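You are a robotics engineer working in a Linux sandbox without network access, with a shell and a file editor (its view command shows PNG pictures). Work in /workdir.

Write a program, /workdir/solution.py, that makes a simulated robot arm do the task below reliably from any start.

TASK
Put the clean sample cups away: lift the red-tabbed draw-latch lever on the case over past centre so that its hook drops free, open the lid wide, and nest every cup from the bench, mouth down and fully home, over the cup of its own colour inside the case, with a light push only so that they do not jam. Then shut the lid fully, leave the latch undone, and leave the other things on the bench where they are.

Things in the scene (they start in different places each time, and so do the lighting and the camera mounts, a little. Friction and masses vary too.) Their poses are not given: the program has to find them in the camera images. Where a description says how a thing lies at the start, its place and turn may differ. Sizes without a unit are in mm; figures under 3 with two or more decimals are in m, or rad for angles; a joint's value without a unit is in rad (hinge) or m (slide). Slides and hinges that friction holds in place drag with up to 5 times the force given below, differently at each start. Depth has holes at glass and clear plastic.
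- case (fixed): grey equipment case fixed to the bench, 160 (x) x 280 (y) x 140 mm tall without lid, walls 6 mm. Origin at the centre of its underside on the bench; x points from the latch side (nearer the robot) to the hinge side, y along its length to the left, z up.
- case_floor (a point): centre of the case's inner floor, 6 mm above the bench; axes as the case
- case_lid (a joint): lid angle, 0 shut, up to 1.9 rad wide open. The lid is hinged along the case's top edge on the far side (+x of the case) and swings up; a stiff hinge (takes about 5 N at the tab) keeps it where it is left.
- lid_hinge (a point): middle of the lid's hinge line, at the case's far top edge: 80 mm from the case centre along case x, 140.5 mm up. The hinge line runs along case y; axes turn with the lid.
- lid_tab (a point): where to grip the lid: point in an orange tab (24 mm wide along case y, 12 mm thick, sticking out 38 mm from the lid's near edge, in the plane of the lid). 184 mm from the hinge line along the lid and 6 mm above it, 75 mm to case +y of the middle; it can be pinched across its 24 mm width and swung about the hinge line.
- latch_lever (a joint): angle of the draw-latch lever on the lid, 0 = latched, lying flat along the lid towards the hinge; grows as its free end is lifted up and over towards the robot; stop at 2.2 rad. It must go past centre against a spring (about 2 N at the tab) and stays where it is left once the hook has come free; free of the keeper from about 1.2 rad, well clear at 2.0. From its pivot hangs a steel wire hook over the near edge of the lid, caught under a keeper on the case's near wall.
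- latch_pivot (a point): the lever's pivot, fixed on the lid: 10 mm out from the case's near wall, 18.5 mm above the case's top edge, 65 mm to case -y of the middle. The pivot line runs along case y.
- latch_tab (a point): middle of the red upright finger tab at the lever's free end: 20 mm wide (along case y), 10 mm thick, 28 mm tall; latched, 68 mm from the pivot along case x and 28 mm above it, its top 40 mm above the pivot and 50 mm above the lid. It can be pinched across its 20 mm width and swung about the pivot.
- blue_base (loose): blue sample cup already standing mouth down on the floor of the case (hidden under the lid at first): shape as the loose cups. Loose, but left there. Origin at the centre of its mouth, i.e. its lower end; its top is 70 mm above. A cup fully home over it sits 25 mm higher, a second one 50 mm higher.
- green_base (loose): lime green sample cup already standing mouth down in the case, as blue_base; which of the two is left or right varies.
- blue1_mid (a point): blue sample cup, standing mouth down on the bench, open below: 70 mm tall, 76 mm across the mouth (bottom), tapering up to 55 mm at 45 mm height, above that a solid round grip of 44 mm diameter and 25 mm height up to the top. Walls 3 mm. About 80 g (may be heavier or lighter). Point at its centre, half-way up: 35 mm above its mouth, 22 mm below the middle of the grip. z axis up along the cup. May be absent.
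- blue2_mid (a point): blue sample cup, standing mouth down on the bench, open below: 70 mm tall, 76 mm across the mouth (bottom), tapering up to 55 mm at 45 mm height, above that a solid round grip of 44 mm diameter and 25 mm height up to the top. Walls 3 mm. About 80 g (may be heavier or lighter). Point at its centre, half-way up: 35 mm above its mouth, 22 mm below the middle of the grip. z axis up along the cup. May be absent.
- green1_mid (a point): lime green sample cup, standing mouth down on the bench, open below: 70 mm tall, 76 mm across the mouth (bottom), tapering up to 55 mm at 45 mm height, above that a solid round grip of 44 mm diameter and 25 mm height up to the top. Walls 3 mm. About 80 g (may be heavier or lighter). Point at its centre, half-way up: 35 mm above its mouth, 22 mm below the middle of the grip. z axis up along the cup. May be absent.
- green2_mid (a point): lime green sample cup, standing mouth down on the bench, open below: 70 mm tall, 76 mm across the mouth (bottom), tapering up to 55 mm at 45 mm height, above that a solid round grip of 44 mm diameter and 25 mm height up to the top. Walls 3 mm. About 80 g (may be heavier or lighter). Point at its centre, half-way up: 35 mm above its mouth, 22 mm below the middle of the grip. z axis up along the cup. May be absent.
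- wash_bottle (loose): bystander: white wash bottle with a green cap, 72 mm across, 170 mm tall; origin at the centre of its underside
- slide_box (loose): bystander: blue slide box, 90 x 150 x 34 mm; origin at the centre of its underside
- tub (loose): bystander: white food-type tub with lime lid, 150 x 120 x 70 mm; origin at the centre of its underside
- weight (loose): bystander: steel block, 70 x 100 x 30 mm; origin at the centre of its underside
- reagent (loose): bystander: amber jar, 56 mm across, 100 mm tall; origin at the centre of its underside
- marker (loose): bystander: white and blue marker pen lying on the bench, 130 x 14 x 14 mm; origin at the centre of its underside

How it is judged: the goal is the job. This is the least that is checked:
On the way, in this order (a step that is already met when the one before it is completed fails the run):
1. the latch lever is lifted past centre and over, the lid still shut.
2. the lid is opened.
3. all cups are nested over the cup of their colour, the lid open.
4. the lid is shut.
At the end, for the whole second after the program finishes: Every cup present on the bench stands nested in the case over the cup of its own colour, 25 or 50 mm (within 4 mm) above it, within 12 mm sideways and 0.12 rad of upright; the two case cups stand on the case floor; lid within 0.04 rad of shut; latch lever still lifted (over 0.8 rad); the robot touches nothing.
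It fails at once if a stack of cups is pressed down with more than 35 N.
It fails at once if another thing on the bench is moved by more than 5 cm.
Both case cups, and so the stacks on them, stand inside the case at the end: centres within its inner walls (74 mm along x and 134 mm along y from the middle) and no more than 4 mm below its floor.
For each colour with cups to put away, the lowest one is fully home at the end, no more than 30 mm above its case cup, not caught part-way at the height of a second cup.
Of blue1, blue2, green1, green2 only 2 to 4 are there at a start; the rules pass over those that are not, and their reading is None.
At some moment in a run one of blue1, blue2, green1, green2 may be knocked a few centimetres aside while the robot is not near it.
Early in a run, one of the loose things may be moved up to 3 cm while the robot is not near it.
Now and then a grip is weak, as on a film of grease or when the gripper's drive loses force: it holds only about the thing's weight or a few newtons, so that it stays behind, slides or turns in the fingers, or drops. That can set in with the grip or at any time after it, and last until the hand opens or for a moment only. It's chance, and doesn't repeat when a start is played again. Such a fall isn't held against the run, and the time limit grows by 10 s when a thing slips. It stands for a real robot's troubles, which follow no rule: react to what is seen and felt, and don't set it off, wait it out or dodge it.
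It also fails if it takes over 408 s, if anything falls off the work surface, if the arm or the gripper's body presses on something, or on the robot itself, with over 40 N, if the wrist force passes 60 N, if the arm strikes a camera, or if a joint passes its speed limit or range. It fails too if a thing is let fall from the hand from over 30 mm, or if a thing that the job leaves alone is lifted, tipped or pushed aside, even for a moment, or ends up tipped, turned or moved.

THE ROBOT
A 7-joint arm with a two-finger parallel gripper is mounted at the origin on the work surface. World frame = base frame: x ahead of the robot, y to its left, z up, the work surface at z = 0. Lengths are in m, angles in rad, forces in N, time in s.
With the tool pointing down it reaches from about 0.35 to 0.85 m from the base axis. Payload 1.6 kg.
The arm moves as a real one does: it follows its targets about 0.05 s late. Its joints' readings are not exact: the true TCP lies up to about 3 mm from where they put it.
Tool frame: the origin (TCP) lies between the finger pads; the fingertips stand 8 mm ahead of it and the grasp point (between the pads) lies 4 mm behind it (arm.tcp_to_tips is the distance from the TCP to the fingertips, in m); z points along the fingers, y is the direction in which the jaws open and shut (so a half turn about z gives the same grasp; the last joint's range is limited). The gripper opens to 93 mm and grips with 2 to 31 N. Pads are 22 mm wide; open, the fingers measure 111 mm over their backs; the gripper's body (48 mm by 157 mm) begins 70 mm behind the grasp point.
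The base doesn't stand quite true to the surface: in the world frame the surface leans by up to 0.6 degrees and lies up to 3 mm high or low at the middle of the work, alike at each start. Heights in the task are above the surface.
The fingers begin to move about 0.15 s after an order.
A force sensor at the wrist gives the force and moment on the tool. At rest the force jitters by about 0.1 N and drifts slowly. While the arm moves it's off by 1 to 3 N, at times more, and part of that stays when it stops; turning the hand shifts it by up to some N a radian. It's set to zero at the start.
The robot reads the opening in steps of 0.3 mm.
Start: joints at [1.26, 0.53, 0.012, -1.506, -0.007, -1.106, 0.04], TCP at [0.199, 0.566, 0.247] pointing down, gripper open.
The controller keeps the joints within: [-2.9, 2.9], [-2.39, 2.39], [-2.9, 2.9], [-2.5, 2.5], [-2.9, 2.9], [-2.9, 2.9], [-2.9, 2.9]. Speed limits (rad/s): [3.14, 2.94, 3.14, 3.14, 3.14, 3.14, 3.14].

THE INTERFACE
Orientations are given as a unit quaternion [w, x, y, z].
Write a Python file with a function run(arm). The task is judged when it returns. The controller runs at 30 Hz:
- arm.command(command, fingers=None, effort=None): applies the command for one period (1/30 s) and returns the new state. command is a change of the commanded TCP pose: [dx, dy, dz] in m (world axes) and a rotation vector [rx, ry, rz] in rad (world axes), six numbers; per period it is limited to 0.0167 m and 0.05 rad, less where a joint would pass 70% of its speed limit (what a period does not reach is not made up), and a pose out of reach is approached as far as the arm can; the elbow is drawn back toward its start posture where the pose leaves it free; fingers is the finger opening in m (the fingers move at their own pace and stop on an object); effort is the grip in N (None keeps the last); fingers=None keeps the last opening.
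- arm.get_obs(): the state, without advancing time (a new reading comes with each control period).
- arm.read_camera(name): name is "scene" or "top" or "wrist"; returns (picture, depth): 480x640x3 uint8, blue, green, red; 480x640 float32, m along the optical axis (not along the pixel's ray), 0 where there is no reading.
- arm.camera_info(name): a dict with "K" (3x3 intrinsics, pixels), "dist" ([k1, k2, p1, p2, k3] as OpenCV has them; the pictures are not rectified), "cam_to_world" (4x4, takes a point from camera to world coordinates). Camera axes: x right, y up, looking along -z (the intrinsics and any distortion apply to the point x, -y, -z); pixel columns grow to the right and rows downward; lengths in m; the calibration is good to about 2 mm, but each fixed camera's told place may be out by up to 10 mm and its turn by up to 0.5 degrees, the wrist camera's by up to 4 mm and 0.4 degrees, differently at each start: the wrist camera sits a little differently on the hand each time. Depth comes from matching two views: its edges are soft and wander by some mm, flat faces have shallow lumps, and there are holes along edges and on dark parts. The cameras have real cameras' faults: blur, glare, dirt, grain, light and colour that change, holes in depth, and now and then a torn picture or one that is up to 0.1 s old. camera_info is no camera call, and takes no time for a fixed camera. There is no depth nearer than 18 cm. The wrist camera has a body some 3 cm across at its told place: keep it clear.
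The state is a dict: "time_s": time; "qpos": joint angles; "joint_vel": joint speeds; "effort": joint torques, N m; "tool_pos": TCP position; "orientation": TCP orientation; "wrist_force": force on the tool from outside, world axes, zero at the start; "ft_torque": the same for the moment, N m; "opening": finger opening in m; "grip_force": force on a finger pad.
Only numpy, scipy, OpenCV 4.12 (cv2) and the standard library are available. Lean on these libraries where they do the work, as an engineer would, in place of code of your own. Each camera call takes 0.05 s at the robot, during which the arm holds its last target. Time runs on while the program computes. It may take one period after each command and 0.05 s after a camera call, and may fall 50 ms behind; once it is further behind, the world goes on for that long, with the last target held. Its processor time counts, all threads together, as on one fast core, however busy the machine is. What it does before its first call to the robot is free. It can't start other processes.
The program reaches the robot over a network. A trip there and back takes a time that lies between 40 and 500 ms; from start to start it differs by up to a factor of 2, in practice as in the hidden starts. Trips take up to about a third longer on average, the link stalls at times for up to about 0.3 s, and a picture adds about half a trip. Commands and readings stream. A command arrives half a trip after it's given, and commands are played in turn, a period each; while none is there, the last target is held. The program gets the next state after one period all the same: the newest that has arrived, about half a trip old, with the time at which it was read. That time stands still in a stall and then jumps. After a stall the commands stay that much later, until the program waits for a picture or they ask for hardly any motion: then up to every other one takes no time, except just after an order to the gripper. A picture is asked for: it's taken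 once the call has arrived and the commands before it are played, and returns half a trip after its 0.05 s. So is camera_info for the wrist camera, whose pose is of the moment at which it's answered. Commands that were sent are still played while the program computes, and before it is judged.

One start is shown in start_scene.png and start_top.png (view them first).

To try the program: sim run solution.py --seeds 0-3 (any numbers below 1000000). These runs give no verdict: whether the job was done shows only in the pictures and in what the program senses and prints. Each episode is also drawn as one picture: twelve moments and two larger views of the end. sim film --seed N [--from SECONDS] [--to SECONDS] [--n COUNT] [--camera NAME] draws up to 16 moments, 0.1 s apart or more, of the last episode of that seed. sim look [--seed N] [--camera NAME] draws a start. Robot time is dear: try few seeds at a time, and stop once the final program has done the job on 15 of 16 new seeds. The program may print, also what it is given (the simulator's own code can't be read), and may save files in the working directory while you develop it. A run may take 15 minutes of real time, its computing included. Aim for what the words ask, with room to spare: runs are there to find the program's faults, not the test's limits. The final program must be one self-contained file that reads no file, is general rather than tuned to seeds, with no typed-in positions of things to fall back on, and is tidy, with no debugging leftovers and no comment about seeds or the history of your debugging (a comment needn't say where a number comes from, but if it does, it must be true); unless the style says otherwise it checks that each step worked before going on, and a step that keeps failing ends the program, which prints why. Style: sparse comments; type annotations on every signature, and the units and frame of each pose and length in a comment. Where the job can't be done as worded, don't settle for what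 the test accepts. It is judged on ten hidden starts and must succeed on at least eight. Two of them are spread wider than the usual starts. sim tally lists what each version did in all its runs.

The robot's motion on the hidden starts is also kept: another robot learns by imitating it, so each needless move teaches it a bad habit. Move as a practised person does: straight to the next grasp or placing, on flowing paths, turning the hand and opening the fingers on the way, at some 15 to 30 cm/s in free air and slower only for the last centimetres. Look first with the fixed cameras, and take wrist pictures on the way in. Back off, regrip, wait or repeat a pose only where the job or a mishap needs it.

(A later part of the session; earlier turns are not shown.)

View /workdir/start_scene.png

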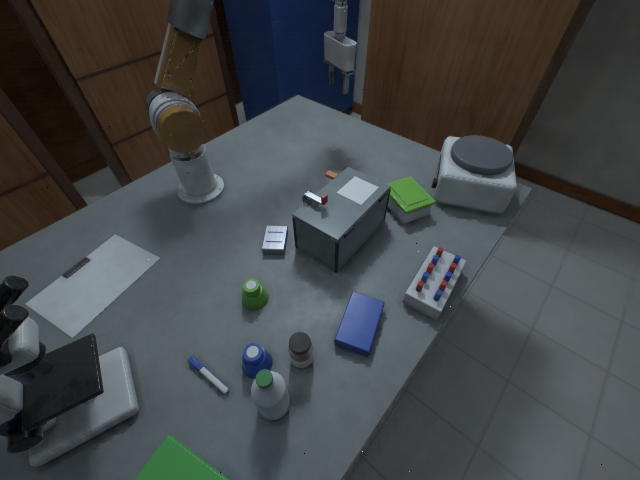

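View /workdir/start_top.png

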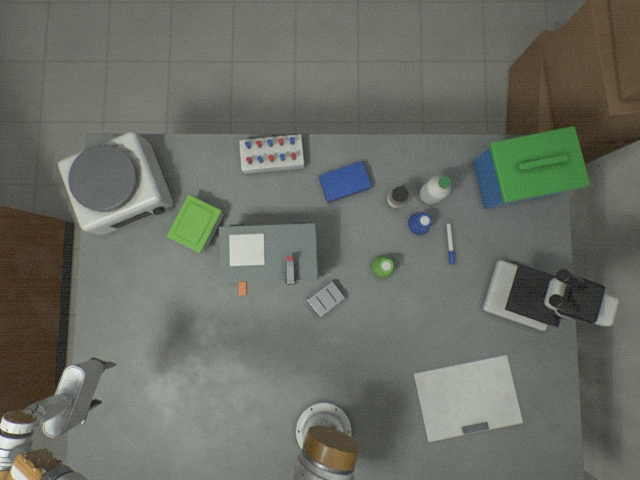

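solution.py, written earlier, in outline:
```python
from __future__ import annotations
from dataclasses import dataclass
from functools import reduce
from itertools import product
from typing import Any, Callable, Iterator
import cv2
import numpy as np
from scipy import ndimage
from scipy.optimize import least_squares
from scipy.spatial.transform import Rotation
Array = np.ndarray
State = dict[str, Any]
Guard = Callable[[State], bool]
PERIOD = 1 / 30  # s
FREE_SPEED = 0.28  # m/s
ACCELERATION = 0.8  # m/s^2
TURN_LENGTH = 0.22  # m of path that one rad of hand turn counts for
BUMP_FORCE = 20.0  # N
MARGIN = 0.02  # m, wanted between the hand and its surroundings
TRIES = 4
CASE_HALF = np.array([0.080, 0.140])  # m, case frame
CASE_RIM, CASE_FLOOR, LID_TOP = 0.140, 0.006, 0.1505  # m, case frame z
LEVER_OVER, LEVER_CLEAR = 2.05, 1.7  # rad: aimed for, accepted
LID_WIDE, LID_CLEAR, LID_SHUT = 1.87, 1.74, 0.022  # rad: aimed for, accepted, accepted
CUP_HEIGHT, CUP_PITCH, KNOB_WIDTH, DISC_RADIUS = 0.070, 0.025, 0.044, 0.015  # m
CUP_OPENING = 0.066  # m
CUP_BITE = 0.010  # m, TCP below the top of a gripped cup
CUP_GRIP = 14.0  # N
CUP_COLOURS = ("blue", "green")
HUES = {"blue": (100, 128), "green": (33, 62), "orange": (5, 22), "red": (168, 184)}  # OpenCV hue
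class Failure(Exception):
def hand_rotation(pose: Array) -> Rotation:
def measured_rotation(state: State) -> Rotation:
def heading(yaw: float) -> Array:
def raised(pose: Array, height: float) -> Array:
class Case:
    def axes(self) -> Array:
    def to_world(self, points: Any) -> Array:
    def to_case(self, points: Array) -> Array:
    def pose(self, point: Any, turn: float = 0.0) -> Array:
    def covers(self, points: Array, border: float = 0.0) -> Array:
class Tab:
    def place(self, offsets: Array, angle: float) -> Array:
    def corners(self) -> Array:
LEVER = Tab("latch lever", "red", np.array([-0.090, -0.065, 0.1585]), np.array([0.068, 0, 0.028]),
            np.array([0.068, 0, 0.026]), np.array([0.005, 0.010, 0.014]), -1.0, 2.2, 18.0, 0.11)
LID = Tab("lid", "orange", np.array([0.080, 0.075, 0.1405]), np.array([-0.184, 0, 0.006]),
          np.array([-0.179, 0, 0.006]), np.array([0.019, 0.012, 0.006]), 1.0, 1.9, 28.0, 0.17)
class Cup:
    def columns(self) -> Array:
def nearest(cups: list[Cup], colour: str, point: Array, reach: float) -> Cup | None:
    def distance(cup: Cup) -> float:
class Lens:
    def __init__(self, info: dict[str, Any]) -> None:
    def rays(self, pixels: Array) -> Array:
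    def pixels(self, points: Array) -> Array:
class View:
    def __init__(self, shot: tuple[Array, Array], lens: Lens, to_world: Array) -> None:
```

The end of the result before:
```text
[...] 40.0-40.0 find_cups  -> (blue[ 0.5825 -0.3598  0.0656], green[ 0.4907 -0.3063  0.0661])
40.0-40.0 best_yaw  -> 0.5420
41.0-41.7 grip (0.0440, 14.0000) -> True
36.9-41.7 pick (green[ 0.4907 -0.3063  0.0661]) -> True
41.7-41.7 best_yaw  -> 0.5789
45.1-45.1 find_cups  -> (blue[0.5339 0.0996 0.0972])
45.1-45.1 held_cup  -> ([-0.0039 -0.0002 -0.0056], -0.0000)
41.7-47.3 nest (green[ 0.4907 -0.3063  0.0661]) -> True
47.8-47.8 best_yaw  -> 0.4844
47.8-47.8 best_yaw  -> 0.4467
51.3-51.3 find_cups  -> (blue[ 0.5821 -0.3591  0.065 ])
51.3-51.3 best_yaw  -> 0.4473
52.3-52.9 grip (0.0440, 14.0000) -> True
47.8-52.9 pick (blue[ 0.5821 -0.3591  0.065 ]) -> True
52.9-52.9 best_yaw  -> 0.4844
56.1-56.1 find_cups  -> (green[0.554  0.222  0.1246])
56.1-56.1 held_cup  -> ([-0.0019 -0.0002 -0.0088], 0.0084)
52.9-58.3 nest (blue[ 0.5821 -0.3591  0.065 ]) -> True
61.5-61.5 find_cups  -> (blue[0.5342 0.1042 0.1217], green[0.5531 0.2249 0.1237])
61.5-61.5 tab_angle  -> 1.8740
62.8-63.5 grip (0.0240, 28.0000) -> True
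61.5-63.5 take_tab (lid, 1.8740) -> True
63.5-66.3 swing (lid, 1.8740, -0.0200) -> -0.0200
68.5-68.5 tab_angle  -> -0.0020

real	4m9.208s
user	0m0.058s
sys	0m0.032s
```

```bash
cd /workdir; cat > pl.py <<'E'
import pickle,sys,glob,cv2,numpy as np
L=pickle.load(open(glob.glob(f'd/r{sys.argv[1]}_*')[0],'rb'))
np.set_printoptions(precision=1,suppress=True,linewidth=170)
if sys.argv[2]=='v':
    V=[v for v in L['views']]
    if len(sys.argv)>3: V=[v for v in V if float(sys.argv[3])<=v[0]<=float(sys.argv[4])]
    I=[cv2.putText(v[1][0].copy(),f'{v[0]:.1f}',(5,25),0,.8,(0,255,255),2) for v in V]
    w=3 if len(I)<=9 else 4
    while len(I)%w:I.append(I[0]*0)
    m=np.vstack([np.hstack(I[k:k+w]) for k in range(0,len(I),w)]);cv2.imwrite('m.png',cv2.resize(m,None,fx=3/w,fy=3/w,interpolation=cv2.INTER_AREA))
else:
    for a in sys.argv[2:]:
        a,b,n=map(float,a.split(':'))
        for p,s in [e for e in L['log'] if a<=e[1]['time_s']<=b][::int(n)]:
            print(f"{s['time_s']:.2f}",p[:3]*1e3,s['tool_pos']*1e3,s['wrist_force'],f"{s['opening']*1e3:.1f} {s['grip_force']:.1f}")
        print()
E
python3 pl.py 0 v; python3 pl.py 0 5.3:8.4:3 10.8:14.8:3 25.6:27.6:1 35.4:37:2 63:67.3:3
```

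View /workdir/m.png

View /workdir/pics/film_2_4.png

```text
5.33 [506.3  99.3 182.1] [507.3  97.3 202.9] [ 0.6  5.1 -0.7] 49.9 0.0
5.42 [506.3  99.3 180.5] [506.4  98.  192.2] [ 0.3  5.3 -0.7] 49.9 0.0
5.51 [506.3  99.3 180.5] [506.9  99.  188.1] [0.8 5.4 0.1] 49.9 0.0
5.61 [506.3  99.3 180.5] [507.   99.7 183.7] [ 1.   5.4 -0.1] 49.9 0.0
5.68 [506.3  99.3 180.5] [506.6  99.8 181.4] [ 0.7  5.4 -0.1] 49.9 0.0
5.83 [506.3  99.3 180.5] [506.7  99.6 180.6] [0.9 5.2 0.1] 49.9 0.0
5.92 [506.3  99.3 180.5] [506.7  99.7 180.8] [ 0.7  5.1 -0.1] 41.6 0.0
6.02 [506.3  99.3 180.5] [506.4  97.9 180.9] [-0.5 -6.3 -1.5] 20.1 18.8
6.12 [506.3  99.3 180.6] [506.4  97.9 180.8] [ 0.8  0.5 -0.6] 20.1 18.8
6.22 [505.2  99.5 182.9] [506.4  97.9 180.8] [ 0.5 -0.4  0.9] 20.1 18.8
6.32 [501.4 100.2 190.1] [506.4  97.9 180.8] [ 0.3 -0.4  0.7] 20.1 18.8
6.41 [495.2 101.2 199. ] [506.4  97.9 180.8] [ 0.8 -0.3  0. ] 20.1 18.8
6.53 [487.8 102.4 206.9] [506.1  98.  181.8] [ 3.8 -0.8 -5.8] 20.1 18.4
6.62 [479.2 103.9 213.6] [503.5  98.3 187.3] [ 4.6  0.8 -5.7] 20.1 18.0
6.72 [469.8 105.4 219. ] [497.8  99.3 196.8] [ 2.2  1.1 -5. ] 19.8 18.0
6.80 [459.7 107.1 222.8] [492.7 100.1 203.3] [ 2.5  0.7 -4.8] 19.8 18.0
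6.92 [449.1 108.9 225.1] [483.3 101.7 211.9] [ 2.9 -0.6 -2.8] 19.8 18.0
7.02 [438.3 110.7 225.8] [474.1 103.3 217.9] [ 3.2 -0.8 -2.4] 19.8 18.0
7.12 [427.5 112.5 224.8] [463.2 105.1 222.6] [ 2.8 -1.5 -2.6] 19.8 18.0
7.22 [417.  114.2 222.3] [454.2 106.7 225.5] [ 4.3 -2.  -2.2] 19.8 18.0
7.32 [407.  115.9 218.1] [443.7 108.5 226.9] [ 5.3 -1.6  0. ] 19.8 18.0
7.42 [397.7 117.5 212.5] [432.2 110.4 226.5] [ 4.4 -1.3  0.8] 19.8 18.0
7.53 [389.6 118.8 205.8] [421.6 112.3 224.5] [ 4.1 -1.8  3.1] 19.8 18.0
7.62 [384.9 119.6 201.1] [412.2 113.9 221.2] [ 2.8 -1.2  5. ] 19.8 18.0
7.72 [383.9 119.8 199.9] [402.4 115.5 216.1] [1.6 0.4 6.8] 19.8 18.0
7.79 [383.8 119.8 199.9] [395.6 116.6 211.4] [1.5 0.8 7.2] 19.8 18.0
7.92 [383.8 119.8 199.9] [386.5 118.2 203.2] [2.1 1.7 3.5] 19.8 18.0
8.02 [383.8 119.8 199.9] [384.6 118.6 201.1] [ 1.6 -0.2  4.1] 19.8 18.0
8.12 [383.8 119.8 199.9] [384.4 118.8 200.8] [ 0.1 -2.2  5.8] 19.8 18.0
8.22 [383.8 119.8 199.9] [384.3 119.3 200.6] [ 0.9  5.5 -0.1] 23.2 0.0
8.32 [383.8 119.8 201.2] [384.  121.5 200.3] [0.6 5.7 0.2] 45.1 0.0

10.81 [448.5 250.9 142.6] [448.6 251.3 163.9] [ 0.9  4.5 -1.1] 49.9 0.0
10.91 [448.5 250.9 140.5] [448.4 251.5 153.2] [ 0.3  5.2 -0.3] 49.9 0.0
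11.00 [448.5 250.9 140.5] [448.7 251.6 148.1] [1.1 5.5 0. ] 49.9 0.0
11.11 [448.5 250.9 140.5] [449.1 251.6 143.4] [ 0.6  5.1 -0.2] 49.9 0.0
11.20 [448.5 250.9 140.5] [448.7 251.3 140.8] [ 0.6  5.2 -0.4] 49.9 0.0
11.31 [448.5 250.9 140.5] [448.7 251.3 140.6] [0.8 5.2 0. ] 49.9 0.0
11.41 [448.5 250.9 140.5] [448.8 251.3 140.7] [0.4 5.4 0.2] 41.6 0.0
11.50 [448.5 250.9 140.5] [448.5 250.  140.7] [2.4 4.3 2. ] 23.8 27.9
11.61 [448.5 250.9 140.6] [448.6 250.  140.7] [0.  1.7 0.9] 23.8 27.9
11.70 [448.6 250.9 143.2] [448.6 250.  140.7] [-0.1  1.2  1.5] 23.8 27.9
11.81 [449.4 250.8 152.4] [448.6 250.1 140.7] [0.1 0.2 2.7] 23.8 27.9
11.91 [451.5 250.4 167.5] [448.6 250.1 140.8] [-0.3 -0.3  0.2] 23.8 27.9
12.01 [455.3 249.8 184.1] [448.5 250.  141.8] [ 4.5  0.9 -6.1] 23.8 27.9
12.08 [460.6 248.9 200.2] [448.7 249.9 145.7] [ 6.7  1.5 -8.1] 23.8 27.9
12.18 [467.3 247.8 215.8] [449.8 249.7 158.5] [ 4.8  1.8 -7.2] 23.8 28.0
12.30 [475.4 246.4 230.6] [453.4 249.  179. ] [ 2.3  0.8 -8.2] 23.8 28.0
12.37 [484.8 244.9 244.7] [456.5 248.4 190.4] [ 3.5  0.  -7.1] 23.8 28.0
12.51 [495.4 243.1 257.8] [464.6 246.9 212.6] [ 1.5  0.3 -7.6] 23.8 28.0
12.60 [507.2 241.1 269.8] [471.2 245.7 225.9] [-0.3  1.6 -7.5] 23.8 28.0
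12.71 [520.  239.  280.7] [480.4 244.1 241. ] [-2.4  0.9 -6.5] 23.8 28.0
12.78 [533.8 236.7 290.4] [486.8 242.9 249.9] [-3.4  0.4 -5.7] 23.8 28.0
12.91 [548.4 234.2 298.7] [501.8 240.3 267.1] [-5.4 -0.4 -3.4] 23.8 28.0
12.97 [563.7 231.7 305.6] [509.9 238.9 274.7] [-6.8  0.1 -1.2] 23.8 28.0
13.10 [579.5 229.  311.1] [526.3 236.1 287.7] [-9.3 -0.2  2.1] 23.8 28.0
13.21 [595.8 226.3 315.1] [542.2 233.3 297.7] [-9.2 -0.5  4.5] 23.8 28.0
13.30 [612.4 223.6 317.5] [556.7 230.8 304.9] [-10.   -0.8   7.3] 23.8 28.0
13.39 [629.1 220.8 318.4] [571.7 228.2 310.8] [-9.7 -0.7  7.9] 23.8 28.0
13.49 [645.9 218.  317.7] [588.6 225.3 315.8] [-8.4 -2.1  9.1] 23.8 28.0
13.61 [662.4 215.2 315.4] [608.7 221.8 319.5] [-6.9 -1.5  8.6] 23.8 28.0
13.70 [677.3 212.7 312.1] [624.6 219.1 320.9] [-6.2 -1.5  9.5] 23.8 28.0
13.78 [686.4 211.2 309.4] [638.4 216.7 321. ] [-5.4 -2.1 10.9] 23.8 28.0
13.91 [689.  210.8 308.6] [658.7 213.3 319.2] [-3.8 -2.1  8.5] 23.8 28.0
14.01 [689.1 210.7 308.5] [675.4 210.4 315.9] [-2.4 -1.6 12. ] 23.8 28.1
14.08 [689.1 210.7 308.5] [685.4 208.7 313.1] [ 0.9 -1.  12.9] 23.8 28.1
14.20 [689.1 210.7 308.5] [692.2 207.6 310.9] [ 0.6 -2.2 13.6] 23.8 28.0
14.29 [689.1 210.7 308.5] [692.2 207.5 310.9] [ 3.4 -2.3  5.5] 23.8 28.1
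14.41 [689.1 210.7 308.5] [692.  207.6 311. ] [ 4.1 -1.4  3.3] 24.4 3.4
14.50 [689.1 210.7 309. ] [690.2 210.9 309.5] [0.5 4.9 0.6] 42.5 0.0
14.59 [688.8 210.7 313.4] [689.5 212.  308.8] [0.5 5.1 0.1] 61.7 0.0
14.71 [686.1 210.3 325. ] [689.5 211.8 308.7] [0.7 5.2 0.1] 65.7 0.0
14.79 [675.9 208.8 340.3] [689.2 212.  308.6] [ 0.8  5.2 -0. ] 66.0 0.0

25.61 [552.  219.1 102.7] [553.2 220.4 157.6] [-0.2  2.4 -1.3] 43.6 14.0
25.65 [552.  219.1 100.5] [553.2 220.3 149.7] [-0.5  1.8 -1.9] 43.6 14.0
25.68 [552.  219.1  99. ] [553.3 220.2 143.2] [-0.4  2.5 -1.2] 43.6 14.0
25.69 [552.  219.1  98.1] [553.3 220.3 141.6] [-0.4  1.9 -0.7] 43.6 14.0
25.73 [552.  219.1  97.4] [553.4 220.3 135. ] [-1.3  2.5 -1.3] 43.6 14.0
25.77 [552.  219.1  96.9] [553.3 220.3 125.2] [-0.9  2.  -0.7] 43.6 14.0
25.82 [552.  219.1  96.4] [553.1 220.2 117.4] [-0.   2.1 -1.6] 43.6 14.0
25.85 [552.  219.1  95.9] [552.8 220.2 111.7] [-0.4  1.5 -2.1] 43.6 14.0
25.88 [552.  219.1  95.4] [552.6 220.  106.7] [-0.4  2.  -1.8] 43.6 14.0
25.92 [552.  219.1  94.9] [552.3 219.9 102.6] [-0.4  2.5 -1.5] 43.6 14.0
25.95 [552.  219.1  94.4] [552.  219.8  99.5] [-0.4  2.  -1.5] 43.6 14.0
25.97 [552.  219.1  93.9] [551.9 219.7  98.4] [-0.1  2.3 -1.8] 43.6 14.0
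26.00 [552.  219.1  93.4] [551.8 219.6  96.9] [-1.2  2.7 -1.1] 43.6 14.0
26.05 [552.  219.1  92.9] [552.  219.6  96.2] [-0.8  2.7 -1.4] 43.6 14.0
26.07 [552.  219.1  92.4] [552.2 219.6  96.3] [-0.4  2.7 -1.4] 43.6 14.0
26.10 [552.  219.1  91.9] [552.5 219.7  96.4] [-0.6  2.6 -1. ] 43.6 14.0
26.14 [552.  219.1  91.4] [552.8 219.7  96.6] [-0.3  3.1 -0.9] 43.6 14.0
26.18 [552.  219.1  90.9] [553.  219.8  96.6] [-0.4  2.5 -0.7] 43.6 14.0
26.21 [552.  219.1  90.4] [553.  219.8  96.5] [-0.6  2.6 -1.1] 43.6 14.0
26.24 [552.  219.1  89.9] [553.  219.8  96.4] [-0.3  2.7 -0.9] 43.6 14.0
26.28 [552.  219.1  89.5] [553.  219.8  96. ] [-0.5  2.7 -1.2] 43.6 14.0
26.32 [552.  219.1  89.1] [552.9 219.7  95.5] [-0.6  2.7 -1. ] 43.6 14.0
26.33 [552.  219.1  88.8] [552.9 219.7  95.2] [-1.2  2.5 -1.5] 43.6 14.0
26.37 [552.  219.1  88.6] [552.7 219.7  94.5] [-0.9  2.8 -1.4] 43.6 14.0
26.38 [552.  219.1  88.4] [552.7 219.6  94.1] [-1.1  2.7 -1.4] 43.6 14.0
26.42 [552.  219.1  88.3] [552.6 219.6  93.4] [-0.7  2.3 -1. ] 43.6 14.0
26.48 [552.  219.1  88.3] [552.4 219.5  92.1] [-1.   2.8 -1.1] 43.6 14.0
26.48 [552.  219.1  88.3] [552.4 219.5  92.1] [-1.   2.8 -1.1] 43.6 14.0
26.51 [552.  219.1  88.3] [552.3 219.5  91.4] [-1.   2.7 -0.9] 43.6 14.0
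26.57 [552.  219.1  88.3] [552.2 219.4  90.2] [-0.4  2.1 -1. ] 43.6 14.0
26.61 [552.  219.1  88.3] [552.2 219.4  89.8] [-1.2  3.3  8.3] 43.6 14.0
26.64 [552.  219.1  88.3] [552.2 219.5  89.7] [-2.3  3.  10.9] 43.6 14.0
26.68 [552.  219.1  88.3] [552.3 219.5  89.7] [-1.9  3.   9.7] 43.6 14.0
26.71 [552.  219.1  88.3] [552.3 219.6  89.7] [-2.1  3.   9.4] 43.6 14.0
26.74 [552.  219.1  88.3] [552.3 219.6  89.8] [-2.2  2.9  8.9] 43.6 14.0
26.78 [552.  219.1  88.3] [552.3 219.6  89.8] [-2.2  2.9  8.8] 43.6 14.0
26.79 [552.  219.1  88.3] [552.3 219.6  89.8] [-2.4  3.   9.3] 43.6 14.0
26.81 [552.  219.1  88.3] [552.3 219.6  89.8] [-2.4  2.9  9.3] 43.6 14.0
26.84 [552.  219.1  88.3] [552.3 219.6  89.7] [-2.4  2.9  9.3] 43.6 14.0
26.92 [552.  219.1  88.3] [552.3 219.5  89.8] [-2.2  2.9  8.9] 43.6 14.0
26.95 [552.  219.1  88.3] [552.3 219.5  89.8] [-2.1  3.1  9.1] 43.6 14.0
26.98 [552.  219.1  88.3] [552.3 219.6  89.8] [-2.1  3.1  9. ] 43.6 14.0
27.01 [552.  219.1  88.3] [552.3 219.5  89.8] [-2.2  3.1  8.9] 43.6 14.0
27.03 [552.  219.1  88.3] [552.3 219.5  89.8] [-2.3  3.2  9.1] 43.6 14.0
27.08 [552.  219.1  88.3] [552.3 219.6  89.8] [-2.1  3.1  9.1] 43.6 14.0
27.12 [552.  219.1  88.3] [552.3 219.6  89.8] [-2.1  3.   9.3] 43.6 14.0
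27.15 [552.  219.1  88.3] [552.3 219.6  89.8] [-2.3  3.   9.3] 43.6 14.0
27.18 [552.  219.1  88.3] [552.3 219.6  89.8] [-2.3  3.2  9.2] 43.6 14.0
27.21 [552.  219.1  88.3] [552.3 219.6  89.8] [-2.1  2.9  9.4] 43.6 14.0
27.25 [552.  219.1  88.3] [552.3 219.6  89.7] [-2.1  3.1  9.4] 43.6 14.0
27.28 [552.  219.1  88.3] [552.3 219.6  89.8] [-2.2  3.2  9.3] 43.6 14.0
27.32 [552.  219.1  88.3] [552.3 219.6  89.8] [-2.5  2.7  9.3] 43.6 14.0
27.34 [552.  219.1  88.3] [552.3 219.6  89.8] [-2.2  2.8  9.2] 43.6 14.0
27.38 [552.  219.1  88.3] [552.4 219.5  89.5] [-0.7  2.9  0.3] 48.5 0.0
27.42 [552.  219.1  88.4] [552.3 219.4  89.2] [-0.9  2.6 -0.2] 55.7 0.0
27.43 [552.  219.1  88.8] [552.3 219.4  89.1] [-0.2  2.9 -0.1] 58.8 0.0
27.47 [552.  219.1  89.6] [552.1 219.3  88.7] [-0.8  2.4 -0.2] 62.6 0.0
27.50 [552.  219.1  91. ] [552.1 219.3  88.5] [-0.5  2.5  0.2] 64.3 0.0
27.55 [552.  219.1  93.2] [551.9 219.2  88.2] [-0.4  2.6  0.3] 65.4 0.0
27.58 [552.  219.1  96.3] [551.9 219.2  88.2] [-0.5  2.7  0.3] 65.7 0.0
27.60 [552.  219.1 100.3] [551.9 219.2  88.1] [-0.7  2.6  0.2] 65.7 0.0

35.41 [534.8  98.   91. ] [536.3  99.3 114.1] [-1.8  3.1 -1.8] 43.6 14.0
35.52 [534.8  98.   90. ] [535.3  99.1  97.4] [-0.5  2.7 -1.7] 43.6 14.0
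35.57 [534.8  98.   89. ] [534.9  98.9  93.1] [-0.3  3.1 -2.1] 43.6 14.0
35.65 [534.8  98.   88. ] [534.9  98.6  90.7] [-0.5  2.8 -1.3] 43.6 14.0
35.71 [534.8  98.   87. ] [535.4  98.6  91. ] [-0.7  2.9 -1.1] 43.6 14.0
35.78 [534.8  98.   86. ] [536.   98.6  91.3] [-0.4  3.2 -0.9] 43.6 14.0
35.83 [534.8  98.   85. ] [536.   98.6  91.1] [-0.5  3.3 -0.6] 43.6 14.0
35.90 [534.8  98.   84.2] [535.9  98.6  90.5] [-0.4  3.  -0.5] 43.6 14.0
35.97 [534.8  98.   83.5] [535.7  98.5  89.4] [-0.6  2.4 -0.8] 43.6 14.0
36.04 [534.8  98.   83.2] [535.7  98.6  88.3] [-2.4  4.5 21. ] 43.6 14.0
36.12 [534.8  98.   83.1] [536.   98.6  88.2] [-4.3  4.6 22. ] 43.6 14.1
36.17 [534.8  98.   83.1] [536.2  98.6  88.1] [-5.3  4.3 26.8] 43.6 14.1
36.25 [534.8  98.   83.1] [536.4  98.5  87.8] [-5.7  4.6 28.3] 43.6 14.1
36.31 [534.8  98.   83.1] [536.6  98.6  87.5] [-5.7  4.5 27.8] 43.6 14.1
36.38 [534.8  98.   83.1] [536.7  98.7  87.2] [-5.7  4.4 28.6] 43.6 14.1
36.45 [534.8  98.   83.1] [536.7  98.7  87.1] [-5.4  4.8 27.7] 43.6 14.1
36.50 [534.8  98.   83.1] [536.7  98.7  87.1] [-5.1  4.4 27.5] 43.6 14.1
36.57 [534.8  98.   83.1] [536.7  98.7  87.1] [-4.9  4.6 26.7] 43.6 14.1
36.65 [534.8  98.   83.1] [536.7  98.7  87.1] [-5.   4.6 27.1] 43.6 14.1
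36.71 [534.8  98.   83.1] [536.7  98.7  87.1] [-5.1  4.4 26.8] 43.6 14.1
36.77 [534.8  98.   83.1] [536.7  98.7  87.1] [-5.   4.5 26.8] 43.6 14.1
36.83 [534.8  98.   83.1] [536.7  98.7  87.1] [-5.3  4.4 27. ] 43.6 14.1
36.92 [534.8  98.   83.1] [536.7  98.7  87.1] [-5.1  4.7 27.1] 43.6 14.1
36.98 [534.8  98.   83.2] [536.9  98.8  86.2] [0.6 3.1 1.2] 50.2 0.0

63.01 [689.8 210.6 308.3] [689.5 210.6 313.1] [ 0.5  4.9 -0.1] 66.0 0.0
63.12 [689.8 210.6 308.3] [689.4 210.8 309.6] [0.8 5.4 0. ] 66.0 0.0
63.23 [689.8 210.6 308.3] [689.7 211.1 309.1] [0.9 5.5 0.3] 66.0 0.0
63.31 [689.8 210.6 308.3] [690.  211.1 309. ] [0.8 4.9 0.4] 57.7 0.0
63.42 [689.8 210.6 308.3] [689.9 209.3 308.8] [ -4.1 -16.9  -4. ] 26.4 11.7
63.52 [689.8 210.6 308.3] [690.2 207.8 308.6] [-1.   1.2  3.1] 24.1 28.0
63.62 [688.6 210.8 308.7] [690.2 207.8 308.6] [-1.6 -0.5  2.8] 24.1 28.0
63.73 [682.3 211.9 310.7] [690.2 207.8 308.6] [-1.5 -0.7  2.6] 24.1 28.0
63.81 [669.1 214.1 314.1] [690.2 207.8 308.6] [-1.5 -0.5  2.6] 24.1 28.0
63.92 [652.8 216.8 316.9] [690.2 207.8 308.6] [ 2.1 -0.7  1.8] 24.1 28.0
64.01 [636.1 219.6 318.3] [688.8 208.  309.1] [6.1 0.7 3.6] 23.8 27.9
64.12 [619.4 222.4 318.1] [678.9 209.7 312. ] [7.  2.3 2.4] 23.8 27.9
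64.22 [602.7 225.2 316.3] [661.8 212.6 315.8] [ 5.   1.4 -2.2] 23.8 28.0
64.33 [586.3 227.9 312.9] [642.2 215.9 318.1] [ 5.5  1.6 -3.8] 23.8 28.0
64.42 [570.2 230.6 308.1] [625.4 218.8 318.3] [ 6.4  1.3 -4.2] 23.8 28.0
64.52 [554.7 233.2 301.8] [610.3 221.4 317.2] [ 5.8  0.8 -3.3] 23.8 28.0
64.62 [539.8 235.7 294. ] [592.5 224.4 314.1] [ 4.7  0.6 -2.4] 23.8 28.0
64.71 [525.7 238.  284.9] [579.1 226.7 310.6] [ 5.4  1.2 -2.3] 23.8 28.0
64.83 [512.4 240.2 274.5] [560.9 229.9 304. ] [ 5.3  0.7 -1.7] 23.8 28.0
64.92 [500.2 242.3 262.9] [547.1 232.3 297.4] [ 5.9  0.9 -1.3] 23.8 28.0
64.99 [489.1 244.1 250.2] [536.3 234.2 291.1] [ 4.4  0.2 -0.7] 23.8 28.0
65.12 [479.1 245.8 236.6] [519.1 237.2 279. ] [4.  0.9 0.9] 23.8 28.0
65.22 [470.5 247.2 222. ] [506.5 239.4 267.8] [3.9 1.2 1. ] 23.8 28.0
65.33 [463.2 248.5 206.7] [493.9 241.6 254.4] [2.4 1.1 1.4] 23.8 28.0
65.41 [457.3 249.4 190.8] [485.2 243.2 243.3] [2.1 2.1 2.3] 23.8 28.0
65.52 [452.9 250.2 174.6] [475.4 244.9 228.3] [2.9 0.7 0.8] 23.8 28.0
65.62 [450.3 250.6 160.4] [466.8 246.5 212. ] [3.  1.2 1.4] 23.8 28.0
65.72 [449.3 250.8 152.5] [460.4 247.7 196. ] [0.8 1.6 2.7] 23.8 28.0
65.83 [449.  250.8 148.9] [455.4 248.6 179.6] [1.3 2.  2.7] 23.8 28.0
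65.92 [448.8 250.9 145.9] [452.1 249.2 164. ] [1.7 2.1 1.7] 23.8 28.0
65.98 [448.6 250.9 143. ] [451.  249.4 157. ] [3.2 2.  1.7] 23.8 28.0
66.11 [448.5 250.9 140. ] [450.2 249.6 149.8] [3.2 0.5 1.9] 23.8 28.0
66.22 [448.4 250.9 137.6] [450.1 249.7 147.6] [ 2.6 -0.3  2.6] 23.8 28.0
66.32 [448.4 250.9 136.8] [449.9 249.8 145.3] [2.1 0.1 2.3] 23.8 28.0
66.42 [448.4 250.9 136.8] [449.7 249.8 142.3] [ 2.3 -0.   2.4] 23.8 28.0
66.52 [448.4 250.9 136.8] [449.7 249.8 139.9] [-1.6  0.8 25.7] 23.8 28.0
66.62 [448.4 250.9 136.8] [449.7 249.9 139.9] [-3.6 -1.1 24.9] 23.8 28.0
66.72 [448.4 250.9 136.8] [449.7 249.9 139.9] [-3.3 -1.2 23. ] 23.8 28.0
66.82 [448.4 250.9 136.8] [449.8 250.6 139.4] [ 0.6  6.1 -0.3] 27.3 0.0
66.92 [448.4 250.9 138.1] [448.8 251.8 138. ] [ 0.9  5.  -0. ] 45.9 0.0
67.02 [448.4 250.9 144.8] [448.4 252.1 137.1] [0.8 4.7 0. ] 49.4 0.0
67.12 [448.4 250.9 159.5] [448.3 252.  136.9] [ 0.9  5.1 -0. ] 49.9 0.0
67.22 [448.4 250.8 181.9] [447.9 251.2 137.1] [ 0.9  4.9 -0.4] 49.9 0.0
```

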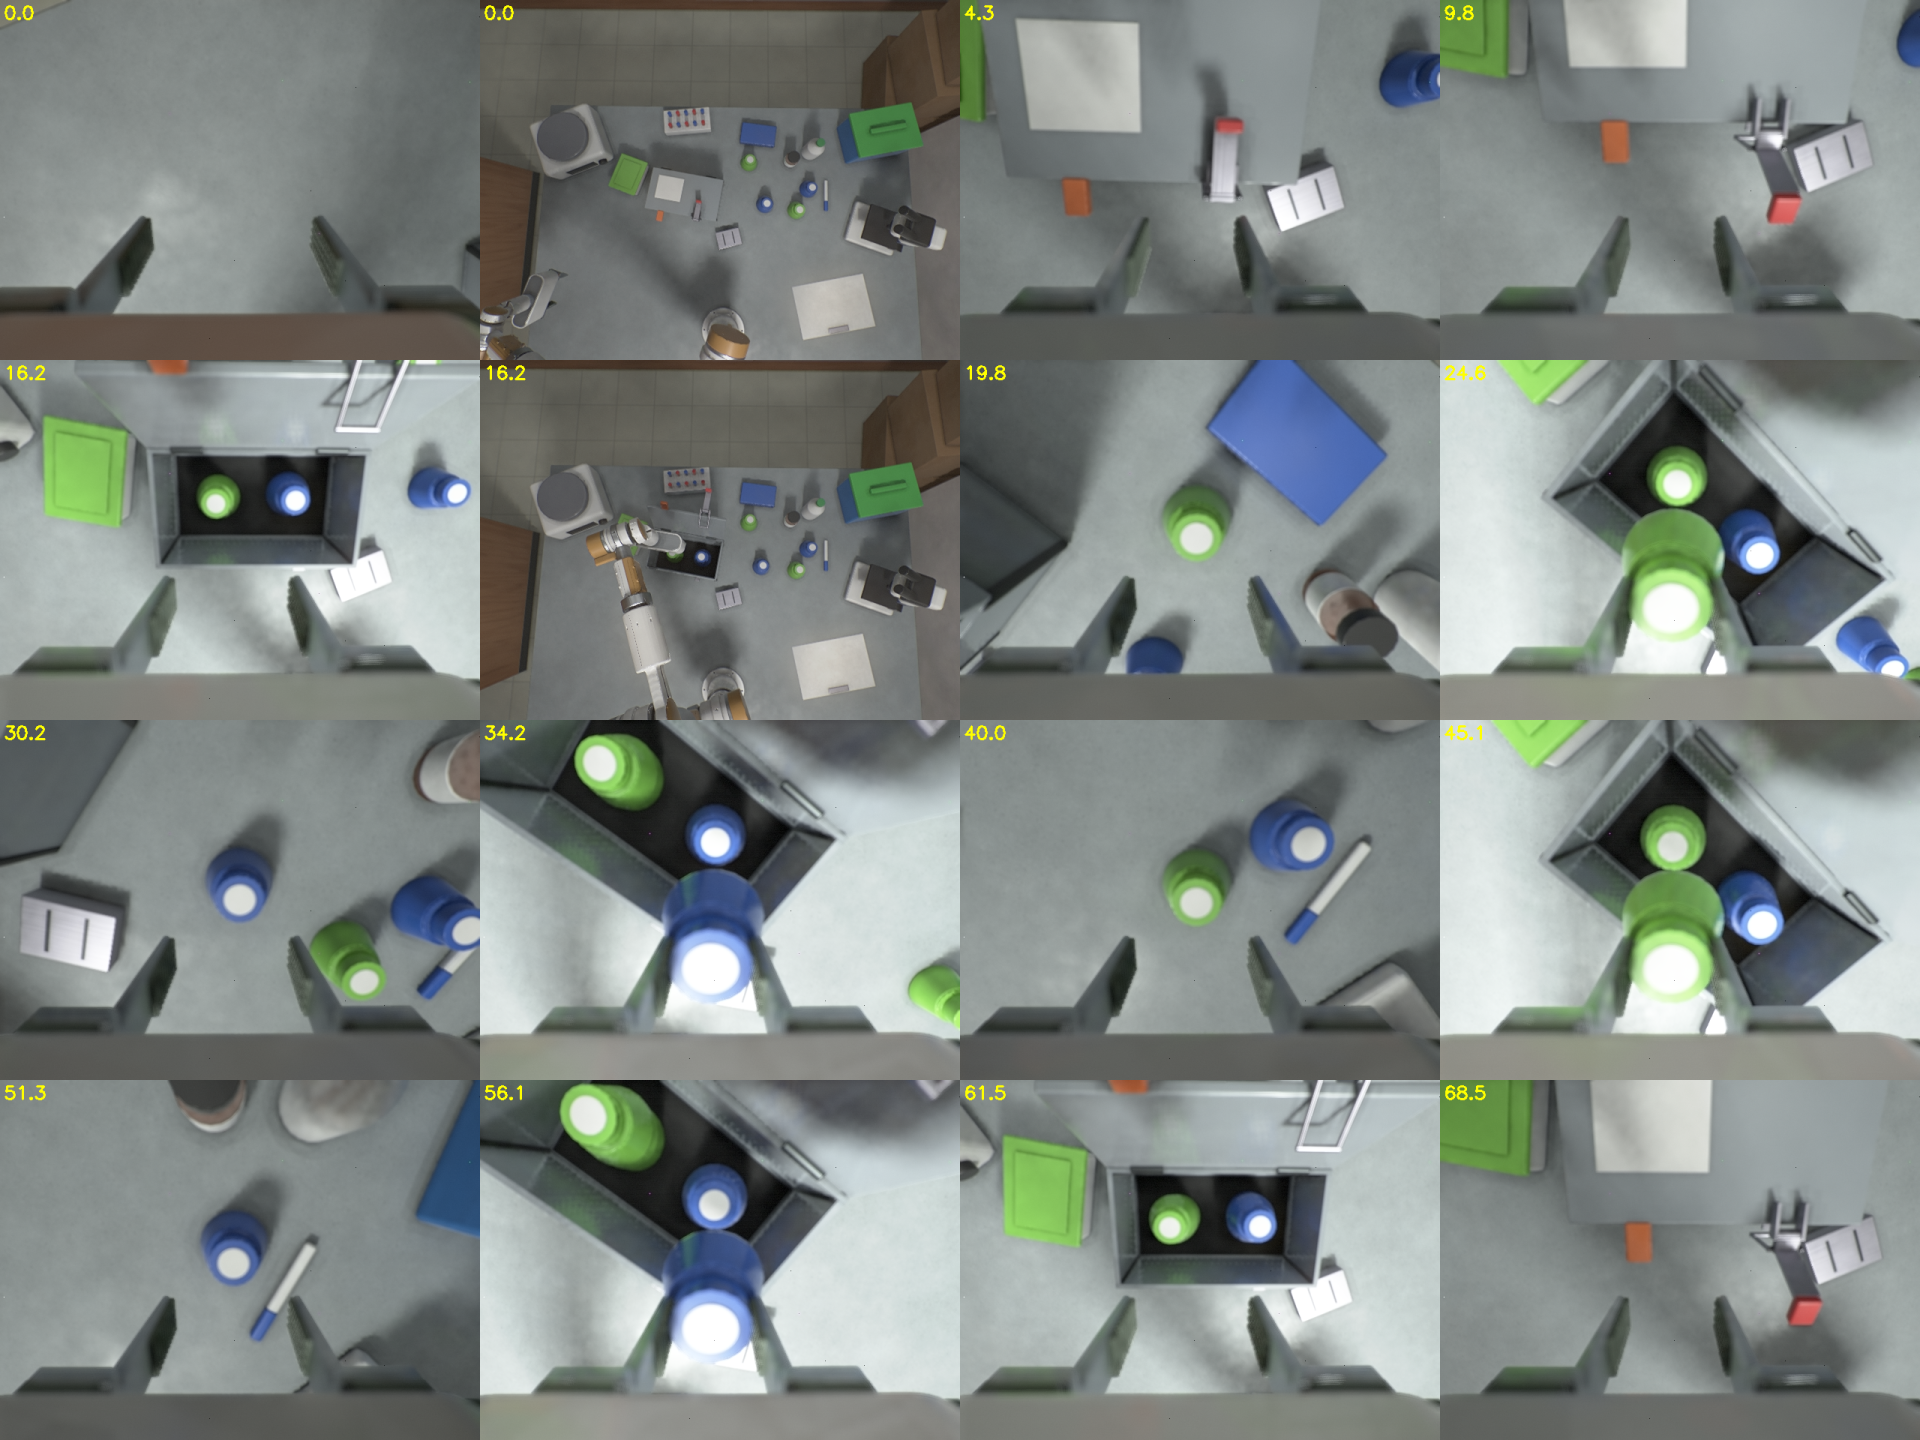

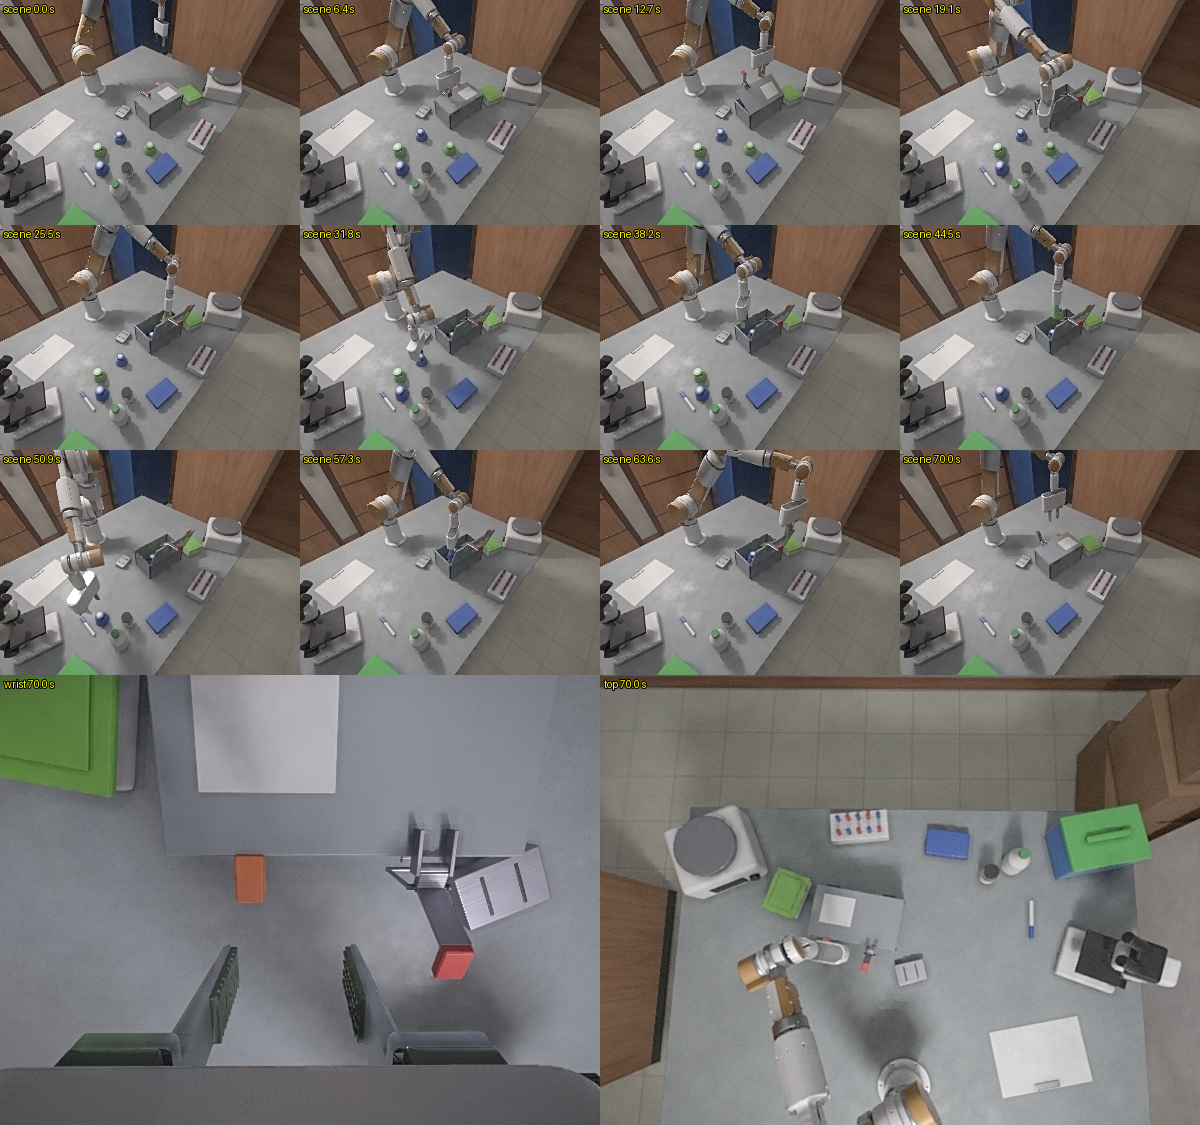

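```bash
cd /workdir; cat > lib.py <<'E'
import pickle,glob,time
from solution import *
np.set_printoptions(precision=4,suppress=True,linewidth=170)
def load(n): return pickle.load(open(glob.glob(f'd/r{n}_*')[0],'rb'))
def view(v): return View(v[1],Lens({'K':v[2],'dist':v[3]}),v[4])
def at(L,t,k=0): return view([v for v in L['views'] if abs(v[0]-t)<.11][k])
E
cat > a.py <<'E'
from lib import *
L=load(0);c=Case(np.array([.5387,.1598,-.002]),-.1654)
v=at(L,16.2);P=c.to_case(v.points[v.valid]);m=(abs(P[:,1]+.065)<.03)&(P[:,2]>.24)&(P[:,0]<.11)
Q=P[m];print(len(Q),np.percentile(Q,[1,50,99],axis=0))
for x in np.arange(0.04,.12,.01):
    q=Q[abs(Q[:,0]-x)<.005]
    if len(q):print(x,len(q),np.median(q[:,2]))
for t in(16.2,24.6,34.2,61.5):
    v=at(L,t);P=c.to_case(v.points[v.valid])-[.08,0,.1405];r=np.hypot(P[:,0],P[:,2]);m=(abs(P[:,1])<.125)&(r>.04)&(r<.15)&(P[:,2]>.02)
    print(t,m.sum(),np.percentile(np.arctan2(P[m,2],-P[m,0]),[10,50,90]))
v=at(L,34.2);p=v.points[v.valid&v.mask('blue')];p=p[(p[:,2]>.05)&(p[:,2]<.16)]
for g in clusters(p,.006):print(len(g),g.min(0),g.max(0),np.percentile(g[:,2],[50,75,90,95]))
S=[s for p,s in L['log']];q=np.array([s['qpos'] for s in S]);print(q.min(0),q.max(0))
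S=[s for s in S if abs(s['joint_vel']).max()<.05][::3];print(len(S))
def fk(q,x):
    Rm=np.eye(3);p=np.zeros(3)
    offs=[(0,0,x[0]),(x[8],x[9],0),(x[10],x[11],0),(x[4],x[7],x[1]),(x[5],x[12],0),(x[13],x[6],x[2]),(x[14],x[15],0)]
    for a,sg,qq,o in zip('zyzyzyz',(1,1,1,-1,1,-1,1),q,offs):
        p=p+Rm@o;Rm=Rm@Rotation.from_euler(a,sg*qq).as_matrix()
    return p+Rm@[0,0,.3],Rm
r=least_squares(lambda x:np.concatenate([fk(s['qpos'],x)[0]-s['tool_pos'] for s in S]+[1e-3*x[3:]]),[.3,.4,.4]+[0]*13);print(r.x,abs(r.fun).max())
E
python3 a.py
```

```text
901 [[-0.0485 -0.0939  0.2415]
 [ 0.0972 -0.0693  0.2687]
 [ 0.1098 -0.0504  0.3038]]
0.09000000000000001 216 0.2672355581521988
0.1 508 0.26811346006393433
0.11000000000000001 164 0.2738471884727478
16.2 27887 [1.8746 1.8843 1.9035]
24.6 10107 [0.4353 1.8926 1.9236]
34.2 5313 [0.4034 0.5684 1.9206]
61.5 27136 [1.8684 1.8792 1.8938]
1902 [0.4581 0.0368 0.05  ] [0.5617 0.1242 0.1599] [0.0713 0.0726 0.0737 0.1269]
[-0.5356  0.2361 -0.3649 -2.0579 -0.0635 -1.529  -1.0987] [ 1.2602  0.9009  0.0919 -0.9072  0.1543 -0.5907  0.6966]
194
[ 0.2851  0.5034  0.385  -0.      0.0003  0.0002 -0.0218 -0.0299  0.0003  0.0413 -0.0002  0.0413 -0.0299 -0.0002  0.0003 -0.0218] 5.893540757606619e-05
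```

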